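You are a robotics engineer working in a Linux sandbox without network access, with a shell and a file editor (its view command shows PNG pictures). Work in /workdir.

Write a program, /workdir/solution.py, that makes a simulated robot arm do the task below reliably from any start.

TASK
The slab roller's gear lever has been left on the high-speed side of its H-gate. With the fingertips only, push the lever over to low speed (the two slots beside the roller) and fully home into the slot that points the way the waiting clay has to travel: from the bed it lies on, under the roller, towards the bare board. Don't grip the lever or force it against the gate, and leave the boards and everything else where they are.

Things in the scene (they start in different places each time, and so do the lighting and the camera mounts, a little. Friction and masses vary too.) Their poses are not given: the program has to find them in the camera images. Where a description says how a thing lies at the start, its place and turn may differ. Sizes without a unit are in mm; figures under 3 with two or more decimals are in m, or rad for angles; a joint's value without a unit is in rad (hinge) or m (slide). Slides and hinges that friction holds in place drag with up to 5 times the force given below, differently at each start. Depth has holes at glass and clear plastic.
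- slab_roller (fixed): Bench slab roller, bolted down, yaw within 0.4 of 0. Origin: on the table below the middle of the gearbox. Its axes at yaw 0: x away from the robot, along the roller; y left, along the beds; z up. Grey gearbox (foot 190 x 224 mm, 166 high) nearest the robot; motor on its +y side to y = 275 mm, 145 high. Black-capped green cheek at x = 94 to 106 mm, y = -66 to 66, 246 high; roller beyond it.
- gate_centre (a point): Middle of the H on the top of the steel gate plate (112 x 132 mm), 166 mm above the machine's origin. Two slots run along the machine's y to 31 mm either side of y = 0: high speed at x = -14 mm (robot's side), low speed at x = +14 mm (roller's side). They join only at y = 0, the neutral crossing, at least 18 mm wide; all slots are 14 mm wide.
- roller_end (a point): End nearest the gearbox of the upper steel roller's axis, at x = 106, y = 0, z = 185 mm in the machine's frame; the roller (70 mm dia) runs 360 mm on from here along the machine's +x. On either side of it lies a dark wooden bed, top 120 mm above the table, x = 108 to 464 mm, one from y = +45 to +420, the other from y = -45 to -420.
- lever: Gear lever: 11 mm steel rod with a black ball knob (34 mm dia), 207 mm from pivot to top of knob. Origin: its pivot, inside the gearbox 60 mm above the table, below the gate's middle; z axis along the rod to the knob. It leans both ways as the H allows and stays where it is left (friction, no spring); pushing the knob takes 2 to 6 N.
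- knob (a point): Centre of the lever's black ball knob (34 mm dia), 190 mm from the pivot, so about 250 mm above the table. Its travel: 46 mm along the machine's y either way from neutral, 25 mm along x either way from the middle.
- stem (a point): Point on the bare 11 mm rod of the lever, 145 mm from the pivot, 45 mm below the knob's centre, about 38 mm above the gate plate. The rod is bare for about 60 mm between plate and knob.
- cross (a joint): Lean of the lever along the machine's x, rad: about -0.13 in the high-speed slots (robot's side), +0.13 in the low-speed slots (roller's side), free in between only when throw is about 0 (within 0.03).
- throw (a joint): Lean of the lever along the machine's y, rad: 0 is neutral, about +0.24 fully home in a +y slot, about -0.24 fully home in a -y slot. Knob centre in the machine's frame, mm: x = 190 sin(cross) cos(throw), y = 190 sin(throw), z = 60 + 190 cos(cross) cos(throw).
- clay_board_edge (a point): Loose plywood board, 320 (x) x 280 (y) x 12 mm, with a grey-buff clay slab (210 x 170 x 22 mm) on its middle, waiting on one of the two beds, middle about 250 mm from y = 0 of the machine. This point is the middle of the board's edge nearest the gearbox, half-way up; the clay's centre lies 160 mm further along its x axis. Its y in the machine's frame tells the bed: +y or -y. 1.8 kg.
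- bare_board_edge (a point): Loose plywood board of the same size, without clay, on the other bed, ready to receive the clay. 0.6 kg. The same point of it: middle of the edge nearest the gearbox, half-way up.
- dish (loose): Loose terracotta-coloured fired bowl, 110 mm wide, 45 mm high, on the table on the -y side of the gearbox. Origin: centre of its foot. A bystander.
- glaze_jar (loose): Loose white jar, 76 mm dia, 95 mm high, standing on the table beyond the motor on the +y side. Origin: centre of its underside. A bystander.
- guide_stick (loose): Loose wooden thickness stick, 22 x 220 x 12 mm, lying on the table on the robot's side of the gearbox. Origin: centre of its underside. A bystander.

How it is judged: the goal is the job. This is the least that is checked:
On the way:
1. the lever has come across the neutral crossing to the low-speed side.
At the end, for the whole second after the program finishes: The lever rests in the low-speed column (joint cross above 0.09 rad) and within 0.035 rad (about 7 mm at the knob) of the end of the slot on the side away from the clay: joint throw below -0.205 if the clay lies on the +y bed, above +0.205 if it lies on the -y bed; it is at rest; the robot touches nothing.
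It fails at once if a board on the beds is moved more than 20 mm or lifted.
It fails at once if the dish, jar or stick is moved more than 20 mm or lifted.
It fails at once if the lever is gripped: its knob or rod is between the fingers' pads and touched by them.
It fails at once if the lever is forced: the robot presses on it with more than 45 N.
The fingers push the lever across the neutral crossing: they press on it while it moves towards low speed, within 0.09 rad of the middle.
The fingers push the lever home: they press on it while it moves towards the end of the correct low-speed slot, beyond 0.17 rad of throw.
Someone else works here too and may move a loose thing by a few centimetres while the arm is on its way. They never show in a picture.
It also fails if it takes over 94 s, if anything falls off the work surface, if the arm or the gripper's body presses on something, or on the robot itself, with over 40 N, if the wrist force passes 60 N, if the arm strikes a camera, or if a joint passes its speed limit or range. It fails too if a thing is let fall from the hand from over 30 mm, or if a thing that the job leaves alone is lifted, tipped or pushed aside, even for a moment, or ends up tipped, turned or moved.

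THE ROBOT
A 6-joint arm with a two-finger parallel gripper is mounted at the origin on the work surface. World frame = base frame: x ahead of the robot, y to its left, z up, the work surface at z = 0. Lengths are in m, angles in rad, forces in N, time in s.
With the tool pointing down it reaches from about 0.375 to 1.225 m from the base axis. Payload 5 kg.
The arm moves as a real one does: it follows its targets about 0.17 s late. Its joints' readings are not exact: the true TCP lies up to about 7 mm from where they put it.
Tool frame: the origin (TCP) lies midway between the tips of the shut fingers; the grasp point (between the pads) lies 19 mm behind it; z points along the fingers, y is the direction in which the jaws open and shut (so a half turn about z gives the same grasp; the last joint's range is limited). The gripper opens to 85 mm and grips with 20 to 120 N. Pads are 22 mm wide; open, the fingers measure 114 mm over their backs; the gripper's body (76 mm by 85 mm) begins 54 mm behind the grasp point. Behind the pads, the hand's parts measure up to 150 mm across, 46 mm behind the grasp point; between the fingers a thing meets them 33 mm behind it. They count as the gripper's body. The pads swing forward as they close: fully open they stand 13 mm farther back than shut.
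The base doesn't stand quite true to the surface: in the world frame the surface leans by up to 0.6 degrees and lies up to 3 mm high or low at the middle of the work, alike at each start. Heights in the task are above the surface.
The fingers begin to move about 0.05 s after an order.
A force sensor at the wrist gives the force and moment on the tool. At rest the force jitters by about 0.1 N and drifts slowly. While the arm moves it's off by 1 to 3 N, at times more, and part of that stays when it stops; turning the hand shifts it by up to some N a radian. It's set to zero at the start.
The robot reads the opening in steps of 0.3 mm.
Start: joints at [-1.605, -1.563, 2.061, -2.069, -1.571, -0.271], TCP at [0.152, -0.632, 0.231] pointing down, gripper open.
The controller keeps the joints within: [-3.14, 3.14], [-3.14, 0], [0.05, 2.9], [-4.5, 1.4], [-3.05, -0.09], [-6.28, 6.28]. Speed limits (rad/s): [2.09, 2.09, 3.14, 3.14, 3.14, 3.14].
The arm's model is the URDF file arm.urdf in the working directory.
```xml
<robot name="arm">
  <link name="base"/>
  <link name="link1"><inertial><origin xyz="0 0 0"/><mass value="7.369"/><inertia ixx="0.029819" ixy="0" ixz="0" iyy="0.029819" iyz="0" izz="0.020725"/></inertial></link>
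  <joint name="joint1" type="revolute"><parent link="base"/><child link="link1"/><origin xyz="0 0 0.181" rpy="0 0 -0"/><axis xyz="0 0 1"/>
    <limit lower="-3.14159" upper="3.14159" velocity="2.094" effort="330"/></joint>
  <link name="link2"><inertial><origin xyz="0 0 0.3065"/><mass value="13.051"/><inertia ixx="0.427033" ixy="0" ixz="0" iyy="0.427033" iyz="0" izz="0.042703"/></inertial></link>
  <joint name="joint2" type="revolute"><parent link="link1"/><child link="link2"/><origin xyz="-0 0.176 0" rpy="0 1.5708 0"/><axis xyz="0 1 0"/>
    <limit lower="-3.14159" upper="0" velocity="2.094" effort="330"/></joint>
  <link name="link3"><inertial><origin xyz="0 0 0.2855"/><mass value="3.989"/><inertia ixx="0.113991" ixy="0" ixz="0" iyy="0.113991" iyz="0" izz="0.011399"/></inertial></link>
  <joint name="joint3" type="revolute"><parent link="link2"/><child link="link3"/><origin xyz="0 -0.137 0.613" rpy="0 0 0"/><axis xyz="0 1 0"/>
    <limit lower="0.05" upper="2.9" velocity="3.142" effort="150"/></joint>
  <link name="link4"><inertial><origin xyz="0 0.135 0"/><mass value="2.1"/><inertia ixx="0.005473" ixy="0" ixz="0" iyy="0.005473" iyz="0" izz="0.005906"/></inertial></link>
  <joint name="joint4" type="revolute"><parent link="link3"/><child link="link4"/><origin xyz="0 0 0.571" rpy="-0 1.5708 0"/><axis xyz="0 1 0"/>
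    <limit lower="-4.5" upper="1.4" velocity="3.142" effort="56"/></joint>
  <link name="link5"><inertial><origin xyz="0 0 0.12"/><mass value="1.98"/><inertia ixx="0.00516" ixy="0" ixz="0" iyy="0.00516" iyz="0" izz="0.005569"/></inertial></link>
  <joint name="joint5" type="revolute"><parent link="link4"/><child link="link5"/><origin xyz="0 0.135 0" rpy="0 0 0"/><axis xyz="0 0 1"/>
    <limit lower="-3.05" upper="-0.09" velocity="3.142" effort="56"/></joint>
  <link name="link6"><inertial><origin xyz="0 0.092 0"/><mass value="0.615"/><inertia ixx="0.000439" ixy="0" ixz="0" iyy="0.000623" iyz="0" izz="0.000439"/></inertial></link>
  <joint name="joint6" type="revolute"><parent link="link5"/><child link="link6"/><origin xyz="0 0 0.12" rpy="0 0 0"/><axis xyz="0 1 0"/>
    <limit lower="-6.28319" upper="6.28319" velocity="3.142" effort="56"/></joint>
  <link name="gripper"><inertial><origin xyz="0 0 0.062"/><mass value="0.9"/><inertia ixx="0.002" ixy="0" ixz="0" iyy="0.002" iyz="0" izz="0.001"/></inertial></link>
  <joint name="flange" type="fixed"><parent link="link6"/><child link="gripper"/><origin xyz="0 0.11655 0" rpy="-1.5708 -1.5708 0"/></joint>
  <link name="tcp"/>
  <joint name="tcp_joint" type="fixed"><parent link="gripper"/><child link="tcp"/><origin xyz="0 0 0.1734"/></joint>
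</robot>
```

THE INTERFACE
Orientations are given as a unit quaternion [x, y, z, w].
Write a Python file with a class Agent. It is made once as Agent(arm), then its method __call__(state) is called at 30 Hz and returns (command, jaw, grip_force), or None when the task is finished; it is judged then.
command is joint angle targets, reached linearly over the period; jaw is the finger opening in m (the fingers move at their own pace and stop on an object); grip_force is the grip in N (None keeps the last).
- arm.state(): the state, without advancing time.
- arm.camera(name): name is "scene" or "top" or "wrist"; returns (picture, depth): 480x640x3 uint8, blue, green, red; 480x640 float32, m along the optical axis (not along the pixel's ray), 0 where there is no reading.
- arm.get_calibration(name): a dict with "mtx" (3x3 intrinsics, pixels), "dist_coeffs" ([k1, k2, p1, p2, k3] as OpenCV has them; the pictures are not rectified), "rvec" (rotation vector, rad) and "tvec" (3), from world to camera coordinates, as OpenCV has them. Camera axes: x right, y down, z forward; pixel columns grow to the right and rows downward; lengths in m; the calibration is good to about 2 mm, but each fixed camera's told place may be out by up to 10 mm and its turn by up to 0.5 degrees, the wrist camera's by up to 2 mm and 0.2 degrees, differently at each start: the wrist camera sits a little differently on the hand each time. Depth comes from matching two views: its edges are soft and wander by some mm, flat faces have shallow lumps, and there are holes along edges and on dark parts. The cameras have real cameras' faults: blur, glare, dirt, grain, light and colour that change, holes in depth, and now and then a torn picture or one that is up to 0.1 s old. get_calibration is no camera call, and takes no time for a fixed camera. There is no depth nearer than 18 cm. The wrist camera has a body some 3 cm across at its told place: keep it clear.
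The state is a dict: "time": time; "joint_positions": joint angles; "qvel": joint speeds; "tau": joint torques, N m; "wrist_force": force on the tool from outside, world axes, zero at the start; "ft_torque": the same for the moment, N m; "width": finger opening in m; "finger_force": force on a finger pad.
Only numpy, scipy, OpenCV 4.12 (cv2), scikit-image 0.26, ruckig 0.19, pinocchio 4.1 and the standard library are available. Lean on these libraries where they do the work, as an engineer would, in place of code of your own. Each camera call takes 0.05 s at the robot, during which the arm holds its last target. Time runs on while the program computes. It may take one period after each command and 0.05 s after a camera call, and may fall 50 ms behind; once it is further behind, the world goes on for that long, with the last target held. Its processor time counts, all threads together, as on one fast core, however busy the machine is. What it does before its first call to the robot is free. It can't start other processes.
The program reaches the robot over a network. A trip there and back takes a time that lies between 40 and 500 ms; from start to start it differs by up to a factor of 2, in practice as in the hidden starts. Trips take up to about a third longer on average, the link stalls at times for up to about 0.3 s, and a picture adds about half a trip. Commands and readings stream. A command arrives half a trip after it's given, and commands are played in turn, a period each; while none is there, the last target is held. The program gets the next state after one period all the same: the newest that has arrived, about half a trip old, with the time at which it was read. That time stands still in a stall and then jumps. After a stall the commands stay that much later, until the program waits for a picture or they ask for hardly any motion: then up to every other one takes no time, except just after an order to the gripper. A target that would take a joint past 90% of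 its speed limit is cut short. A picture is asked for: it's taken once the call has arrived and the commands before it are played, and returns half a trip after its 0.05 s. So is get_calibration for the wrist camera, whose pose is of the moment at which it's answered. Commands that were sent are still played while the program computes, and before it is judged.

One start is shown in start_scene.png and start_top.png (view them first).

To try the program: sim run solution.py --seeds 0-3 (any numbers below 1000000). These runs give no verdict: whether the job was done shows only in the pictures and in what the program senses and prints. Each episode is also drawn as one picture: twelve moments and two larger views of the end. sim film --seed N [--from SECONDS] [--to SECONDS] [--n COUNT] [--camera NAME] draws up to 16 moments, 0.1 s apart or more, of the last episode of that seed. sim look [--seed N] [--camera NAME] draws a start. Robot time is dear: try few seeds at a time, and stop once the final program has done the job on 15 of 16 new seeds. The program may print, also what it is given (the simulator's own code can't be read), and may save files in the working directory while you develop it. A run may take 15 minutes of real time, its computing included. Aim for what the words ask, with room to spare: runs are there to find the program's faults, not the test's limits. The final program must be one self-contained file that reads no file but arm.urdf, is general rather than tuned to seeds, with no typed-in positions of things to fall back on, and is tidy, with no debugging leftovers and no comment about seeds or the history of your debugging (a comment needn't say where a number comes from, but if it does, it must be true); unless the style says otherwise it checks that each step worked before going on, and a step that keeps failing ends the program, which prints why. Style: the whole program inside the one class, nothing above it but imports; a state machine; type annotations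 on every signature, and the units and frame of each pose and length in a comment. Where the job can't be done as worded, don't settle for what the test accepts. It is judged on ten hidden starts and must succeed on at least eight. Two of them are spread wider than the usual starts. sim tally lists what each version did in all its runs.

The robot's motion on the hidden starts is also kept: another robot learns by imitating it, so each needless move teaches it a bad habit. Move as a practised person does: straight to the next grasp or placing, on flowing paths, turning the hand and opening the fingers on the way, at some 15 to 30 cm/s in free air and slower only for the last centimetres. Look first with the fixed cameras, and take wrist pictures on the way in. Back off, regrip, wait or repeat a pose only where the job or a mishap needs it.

View /workdir/start_scene.png

View /workdir/start_top.png

```bash
cd /workdir; ls -la; sim --help; sim run --help; sim look --help; sim film --help; nproc; which python python3
```

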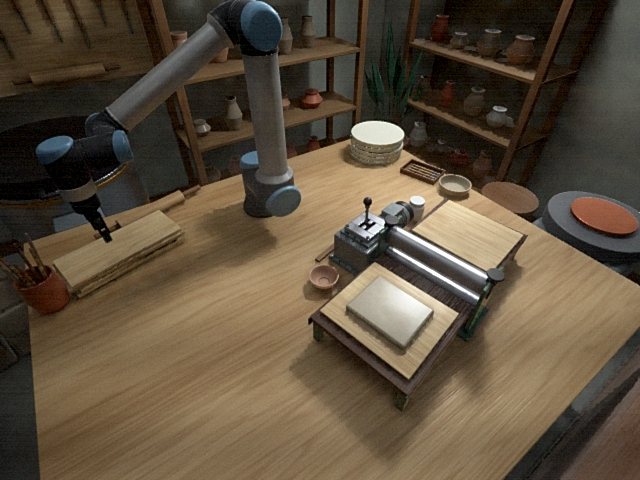

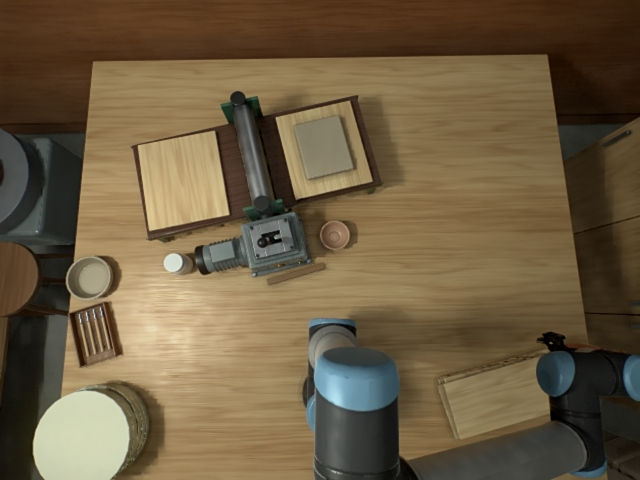

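```text
total 848
drwxr-xr-x  3 agent agent   4096 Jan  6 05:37 .
drwxr-xr-x 23 root  root    4096 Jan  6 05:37 ..
-rw-r--r--  1 agent agent   2861 Jan  1  1970 arm.urdf
drwxr-xr-x  2 agent agent   4096 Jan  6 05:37 pics
-rw-r--r--  1 agent agent 503988 Jan  1  1970 start_scene.png
-rw-r--r--  1 agent agent 343843 Jan  1  1970 start_top.png
usage: sim [-h] {run,look,film,tally} ...

positional arguments:
  {run,look,film,tally}

options:
  -h, --help            show this help message and exit
usage: sim run [-h] [--seeds SEEDS] [--film] program

positional arguments:
  program

options:
  -h, --help     show this help message and exit
  --seeds SEEDS
  --film
usage: sim look [-h] [--seed SEED] [--camera CAMERA]

options:
  -h, --help       show this help message and exit
  --seed SEED
  --camera CAMERA
usage: sim film [-h] [--seed SEED] [--from START] [--to STOP] [--n N]
                [--camera CAMERA]

options:
  -h, --help       show this help message and exit
  --seed SEED
  --from START
  --to STOP
  --n N
  --camera CAMERA
4
/bin/python
/bin/python3
```

```bash
cd /workdir; mkdir -p data; cat > grab.py <<'E'
import numpy as np, pickle, time, os
class Agent:
    def __init__(s, arm): s.arm=arm
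    def __call__(s, st):
        d={'st':st}
        for n in ('top','scene','wrist'):
            t=s.arm.state()['time']
            d[n]=(s.arm.camera(n), s.arm.get_calibration(n))
            print(n,t,s.arm.state()['time'],d[n][1])
        print(st)
        f='data/g_%d.pkl'%(time.time()*1e6)
        print(f)
        pickle.dump(d,open(f,'wb'))
        return None
E
sim run grab.py --seeds 0-5; ls data pics; python -c "import cv2,pinocchio,ruckig,matplotlib"
```

```text
seed 0: ran (2.39 s)
  peaks (forces smoothed over 0.04 s; joint_speed as a share of its limit): {'wrist_N': 0.03, 'joint_speed': 0.0}
  printed:
    top 0.0 0.2083 {'mtx': array([[349.21333333,   0.        , 317.37333333],
           [  0.        , 349.21333333, 245.18      ],
           [  0.        ,   0.        ,   1.        ]]), 'dist_coeffs': array([0., 0., 0., 0., 0.]), 'rvec': array([ 2.12562169, -2.14764027,  0.17197678]), 'tvec': array([0.03103568, 0.5219374 , 1.2225739 ])}
    scene 0.2083 0.5083 {'mtx': array([[352.16666667,   0.        , 328.54666667],
           [  0.        , 352.16666667, 232.38666667],
           [  0.        ,   0.        ,   1.        ]]), 'dist_coeffs': array([0., 0., 0., 0., 0.]), 'rvec': array([ 2.09681858,  1.07429425, -0.46843826]), 'tvec': array([-0.32079002, -0.128423  ,  1.70384035])}
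    wrist 0.5083 1.0083 {'mtx': array([[392.96,   0.  , 312.03],
           [  0.  , 391.87, 242.01],
           [  0.  ,   0.  ,   1.  ]]), 'dist_coeffs': array([-0.05149,  0.05464, -0.00058,  0.00043, -0.01781]), 'rvec': array([-0.36291235,  3.05336356,  0.4484357 ]), 'tvec': array([-0.00290326,  0.58414997,  0.56622922])}
    {'time': 0.0, 'joint_positions': array([-1.60500113, -1.56330054,  2.06120229, -2.0687997 , -1.57080082,
           -0.27100338]), 'qvel': array([ 4.25391267e-04, -5.76930319e-04, -2.66818988e-03, -9.67025036e-04,
           -2.21165918e-03, -8.41128569e-05]), 'tau': array([-5.44203347e-03, -4.18504150e+01, -4.14712712e+01, -4.12465788e+00,
           -6.68544072e-03,  3.14494686e-03]), 'wrist_force': array([0., 0., 0.]), 'ft_torque': array([-6.97588499e-05, -9.81529304e-04,  5.93737284e-04]), 'finger_force': 0.0, 'width': 0.08547}
    data/g_1799213985704478.pkl
seed 1: ran (2.13 s)
  peaks (forces smoothed over 0.04 s; joint_speed as a share of its limit): {'wrist_N': 0.03, 'joint_speed': 0.0}
  printed:
    top 0.0 0.1667 {'mtx': array([[349.21333333,   0.        , 317.37333333],
           [  0.        , 349.21333333, 245.18      ],
           [  0.        ,   0.        ,   1.        ]]), 'dist_coeffs': array([0., 0., 0., 0., 0.]), 'rvec': array([ 2.10636711, -2.15031265,  0.17293899]), 'tvec': array([0.05657433, 0.51306367, 1.23908397])}
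    scene 0.1667 0.3833 {'mtx': array([[352.16666667,   0.        , 328.54666667],
           [  0.        , 352.16666667, 232.38666667],
           [  0.        ,   0.        ,   1.        ]]), 'dist_coeffs': array([0., 0., 0., 0., 0.]), 'rvec': array([ 2.079857  ,  1.04690745, -0.46511129]), 'tvec': array([-0.33541862, -0.1257137 ,  1.68526539])}
    wrist 0.3833 0.7667 {'mtx': array([[392.96,   0.  , 312.03],
           [  0.  , 391.87, 242.01],
           [  0.  ,   0.  ,   1.  ]]), 'dist_coeffs': array([-0.05149,  0.05464, -0.00058,  0.00043, -0.01781]), 'rvec': array([-0.3629124 ,  3.05336349,  0.44843566]), 'tvec': array([-0.00290405,  0.58414969,  0.56622995])}
    {'time': 0.0, 'joint_positions': array([-1.60499961, -1.56329914,  2.06120017, -2.06880121, -1.57080039,
           -0.27099935]), 'qvel': array([-1.18205822e-03,  5.56209460e-04, -2.32534862e-03, -9.63309789e-05,
            2.26137097e-03,  1.94411925e-03]), 'tau': array([-3.76280798e-03, -4.18605693e+01, -4.14674386e+01, -4.12350790e+00,
            1.87151867e-03,  7.25859006e-03]), 'wrist_force': array([0., 0., 0.]), 'ft_torque': array([0.01137648, 0.00758388, 0.00428678]), 'finger_force': 0.0, 'width': 0.08547}
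    data/g_1799213985601298.pkl
seed 2: ran (2.15 s)
  peaks (forces smoothed over 0.04 s; joint_speed as a share of its limit): {'wrist_N': 0.03, 'joint_speed': 0.0}
  printed:
    top 0.0 0.2417 {'mtx': array([[349.21333333,   0.        , 317.37333333],
           [  0.        , 349.21333333, 245.18      ],
           [  0.        ,   0.        ,   1.        ]]), 'dist_coeffs': array([0., 0., 0., 0., 0.]), 'rvec': array([ 2.16060341, -2.12682692,  0.20341199]), 'tvec': array([0.0177968 , 0.52730329, 1.24882606])}
    scene 0.2417 0.4583 {'mtx': array([[352.16666667,   0.        , 328.54666667],
           [  0.        , 352.16666667, 232.38666667],
           [  0.        ,   0.        ,   1.        ]]), 'dist_coeffs': array([0., 0., 0., 0., 0.]), 'rvec': array([ 2.10422719,  1.07112551, -0.48995513]), 'tvec': array([-0.31569826, -0.14513565,  1.70292964])}
    wrist 0.4583 0.7917 {'mtx': array([[392.96,   0.  , 312.03],
           [  0.  , 391.87, 242.01],
           [  0.  ,   0.  ,   1.  ]]), 'dist_coeffs': array([-0.05149,  0.05464, -0.00058,  0.00043, -0.01781]), 'rvec': array([-0.36291248,  3.05336365,  0.44843549]), 'tvec': array([-0.0029075 ,  0.58414835,  0.56623186])}
    {'time': 0.0, 'joint_positions': array([-1.60499756, -1.56329909,  2.06120115, -2.06879984, -1.57080204,
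           -0.27099813]), 'qvel': array([-0.00147193, -0.00089509,  0.00113782,  0.0008391 ,  0.00113504,
           -0.00179333]), 'tau': array([-5.41421535e-03, -4.18673951e+01, -4.14715738e+01, -4.12481225e+00,
           -5.98279956e-03, -5.53046502e-03]), 'wrist_force': array([0., 0., 0.]), 'ft_torque': array([-0.00017464,  0.00165275,  0.00124633]), 'finger_force': 0.0, 'width': 0.08547}
    data/g_1799213985574912.pkl
seed 3: ran (2.18 s)
  peaks (forces smoothed over 0.04 s; joint_speed as a share of its limit): {'wrist_N': 0.03, 'joint_speed': 0.0}
  printed:
    top 0.0 0.1833 {'mtx': array([[349.21333333,   0.        , 317.37333333],
           [  0.        , 349.21333333, 245.18      ],
           [  0.        ,   0.        ,   1.        ]]), 'dist_coeffs': array([0., 0., 0., 0., 0.]), 'rvec': array([ 2.17094118, -2.12201098,  0.13532041]), 'tvec': array([0.03910593, 0.49989277, 1.26213344])}
    scene 0.1833 0.4417 {'mtx': array([[352.16666667,   0.        , 328.54666667],
           [  0.        , 352.16666667, 232.38666667],
           [  0.        ,   0.        ,   1.        ]]), 'dist_coeffs': array([0., 0., 0., 0., 0.]), 'rvec': array([ 2.10121306,  1.07725864, -0.47962367]), 'tvec': array([-0.31153839, -0.15625732,  1.70856821])}
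    wrist 0.4417 0.8167 {'mtx': array([[392.96,   0.  , 312.03],
           [  0.  , 391.87, 242.01],
           [  0.  ,   0.  ,   1.  ]]), 'dist_coeffs': array([-0.05149,  0.05464, -0.00058,  0.00043, -0.01781]), 'rvec': array([-0.36291234,  3.05336352,  0.44843557]), 'tvec': array([-0.00290472,  0.58414941,  0.56622935])}
    {'time': 0.0, 'joint_positions': array([-1.60499903, -1.56329937,  2.06119963, -2.06880001, -1.57079834,
           -0.27100015]), 'qvel': array([-1.85474256e-03,  1.30786292e-03, -8.59834744e-05,  1.30181570e-03,
           -7.32652288e-04, -1.24745742e-03]), 'tau': array([-1.18953424e-02, -4.18788631e+01, -4.14733183e+01, -4.11612470e+00,
           -2.32868244e-03, -1.06296988e-03]), 'wrist_force': array([0., 0., 0.]), 'ft_torque': array([-0.00895607,  0.00140277,  0.00682744]), 'finger_force': 0.0, 'width': 0.08547}
    data/g_1799213985467057.pkl
seed 4: ran (2.48 s)
  peaks (forces smoothed over 0.04 s; joint_speed as a share of its limit): {'wrist_N': 0.03, 'joint_speed': 0.0}
  printed:
    top 0.0 0.2417 {'mtx': array([[349.21333333,   0.        , 317.37333333],
           [  0.        , 349.21333333, 245.18      ],
           [  0.        ,   0.        ,   1.        ]]), 'dist_coeffs': array([0., 0., 0., 0., 0.]), 'rvec': array([ 2.13114888, -2.11493025,  0.16360835]), 'tvec': array([0.04412193, 0.51833298, 1.23919079])}
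    scene 0.2417 0.5417 {'mtx': array([[352.16666667,   0.        , 328.54666667],
           [  0.        , 352.16666667, 232.38666667],
           [  0.        ,   0.        ,   1.        ]]), 'dist_coeffs': array([0., 0., 0., 0., 0.]), 'rvec': array([ 2.08017839,  1.070818  , -0.49793222]), 'tvec': array([-0.31697195, -0.10261934,  1.70401928])}
    wrist 0.5417 1.0833 {'mtx': array([[392.96,   0.  , 312.03],
           [  0.  , 391.87, 242.01],
           [  0.  ,   0.  ,   1.  ]]), 'dist_coeffs': array([-0.05149,  0.05464, -0.00058,  0.00043, -0.01781]), 'rvec': array([-0.36291256,  3.05336355,  0.44843566]), 'tvec': array([-0.0029031 ,  0.58415013,  0.56622995])}
    {'time': 0.0, 'joint_positions': array([-1.60499925, -1.56329908,  2.06120072, -2.06879879, -1.57080007,
           -0.27100026]), 'qvel': array([-0.00099105,  0.00069689, -0.00100154, -0.00103717, -0.00134632,
            0.00046882]), 'tau': array([-6.76466924e-03, -4.18734033e+01, -4.14733530e+01, -4.12174143e+00,
           -1.29079893e-02, -4.18996118e-03]), 'wrist_force': array([0., 0., 0.]), 'ft_torque': array([ 0.00158874, -0.00297147,  0.01390501]), 'finger_force': 0.0, 'width': 0.08547}
    data/g_1799213989419358.pkl
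seed 5: ran (2.21 s)
  peaks (forces smoothed over 0.04 s; joint_speed as a share of its limit): {'wrist_N': 0.03, 'joint_speed': 0.0}
  printed:
    top 0.0 0.1167 {'mtx': array([[349.21333333,   0.        , 317.37333333],
           [  0.        , 349.21333333, 245.18      ],
           [  0.        ,   0.        ,   1.        ]]), 'dist_coeffs': array([0., 0., 0., 0., 0.]), 'rvec': array([ 2.12659369, -2.16451594,  0.18621353]), 'tvec': array([0.03640279, 0.50861194, 1.23496271])}
    scene 0.1167 0.5167 {'mtx': array([[352.16666667,   0.        , 328.54666667],
           [  0.        , 352.16666667, 232.38666667],
           [  0.        ,   0.        ,   1.        ]]), 'dist_coeffs': array([0., 0., 0., 0., 0.]), 'rvec': array([ 2.08584944,  1.07906121, -0.46346329]), 'tvec': array([-0.32142611, -0.14100284,  1.70221942])}
    wrist 0.5167 0.85 {'mtx': array([[392.96,   0.  , 312.03],
           [  0.  , 391.87, 242.01],
           [  0.  ,   0.  ,   1.  ]]), 'dist_coeffs': array([-0.05149,  0.05464, -0.00058,  0.00043, -0.01781]), 'rvec': array([-0.36291231,  3.05336358,  0.44843536]), 'tvec': array([-0.00290727,  0.58414849,  0.56623125])}
    {'time': 0.0, 'joint_positions': array([-1.60499892, -1.56330069,  2.06120032, -2.06880233, -1.57079978,
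           -0.27100217]), 'qvel': array([-0.00010536,  0.00259968, -0.00147363, -0.00207429,  0.00044297,
           -0.00012066]), 'tau': array([-5.99871661e-03, -4.18875957e+01, -4.14811091e+01, -4.11817235e+00,
           -1.49863291e-02,  3.65262927e-03]), 'wrist_force': array([0., 0., 0.]), 'ft_torque': array([-0.01338206, -0.00470662, -0.00114168]), 'finger_force': 0.0, 'width': 0.08547}
    data/g_1799213989436684.pkl
6 run
data:
g_1799213985467057.pkl
g_1799213985574912.pkl
g_1799213985601298.pkl
g_1799213985704478.pkl
g_1799213989419358.pkl
g_1799213989436684.pkl

pics:
Traceback (most recent call last):
  File "<string>", line 1, in <module>
    import cv2,pinocchio,ruckig,matplotlib
ModuleNotFoundError: No module named 'matplotlib'
```

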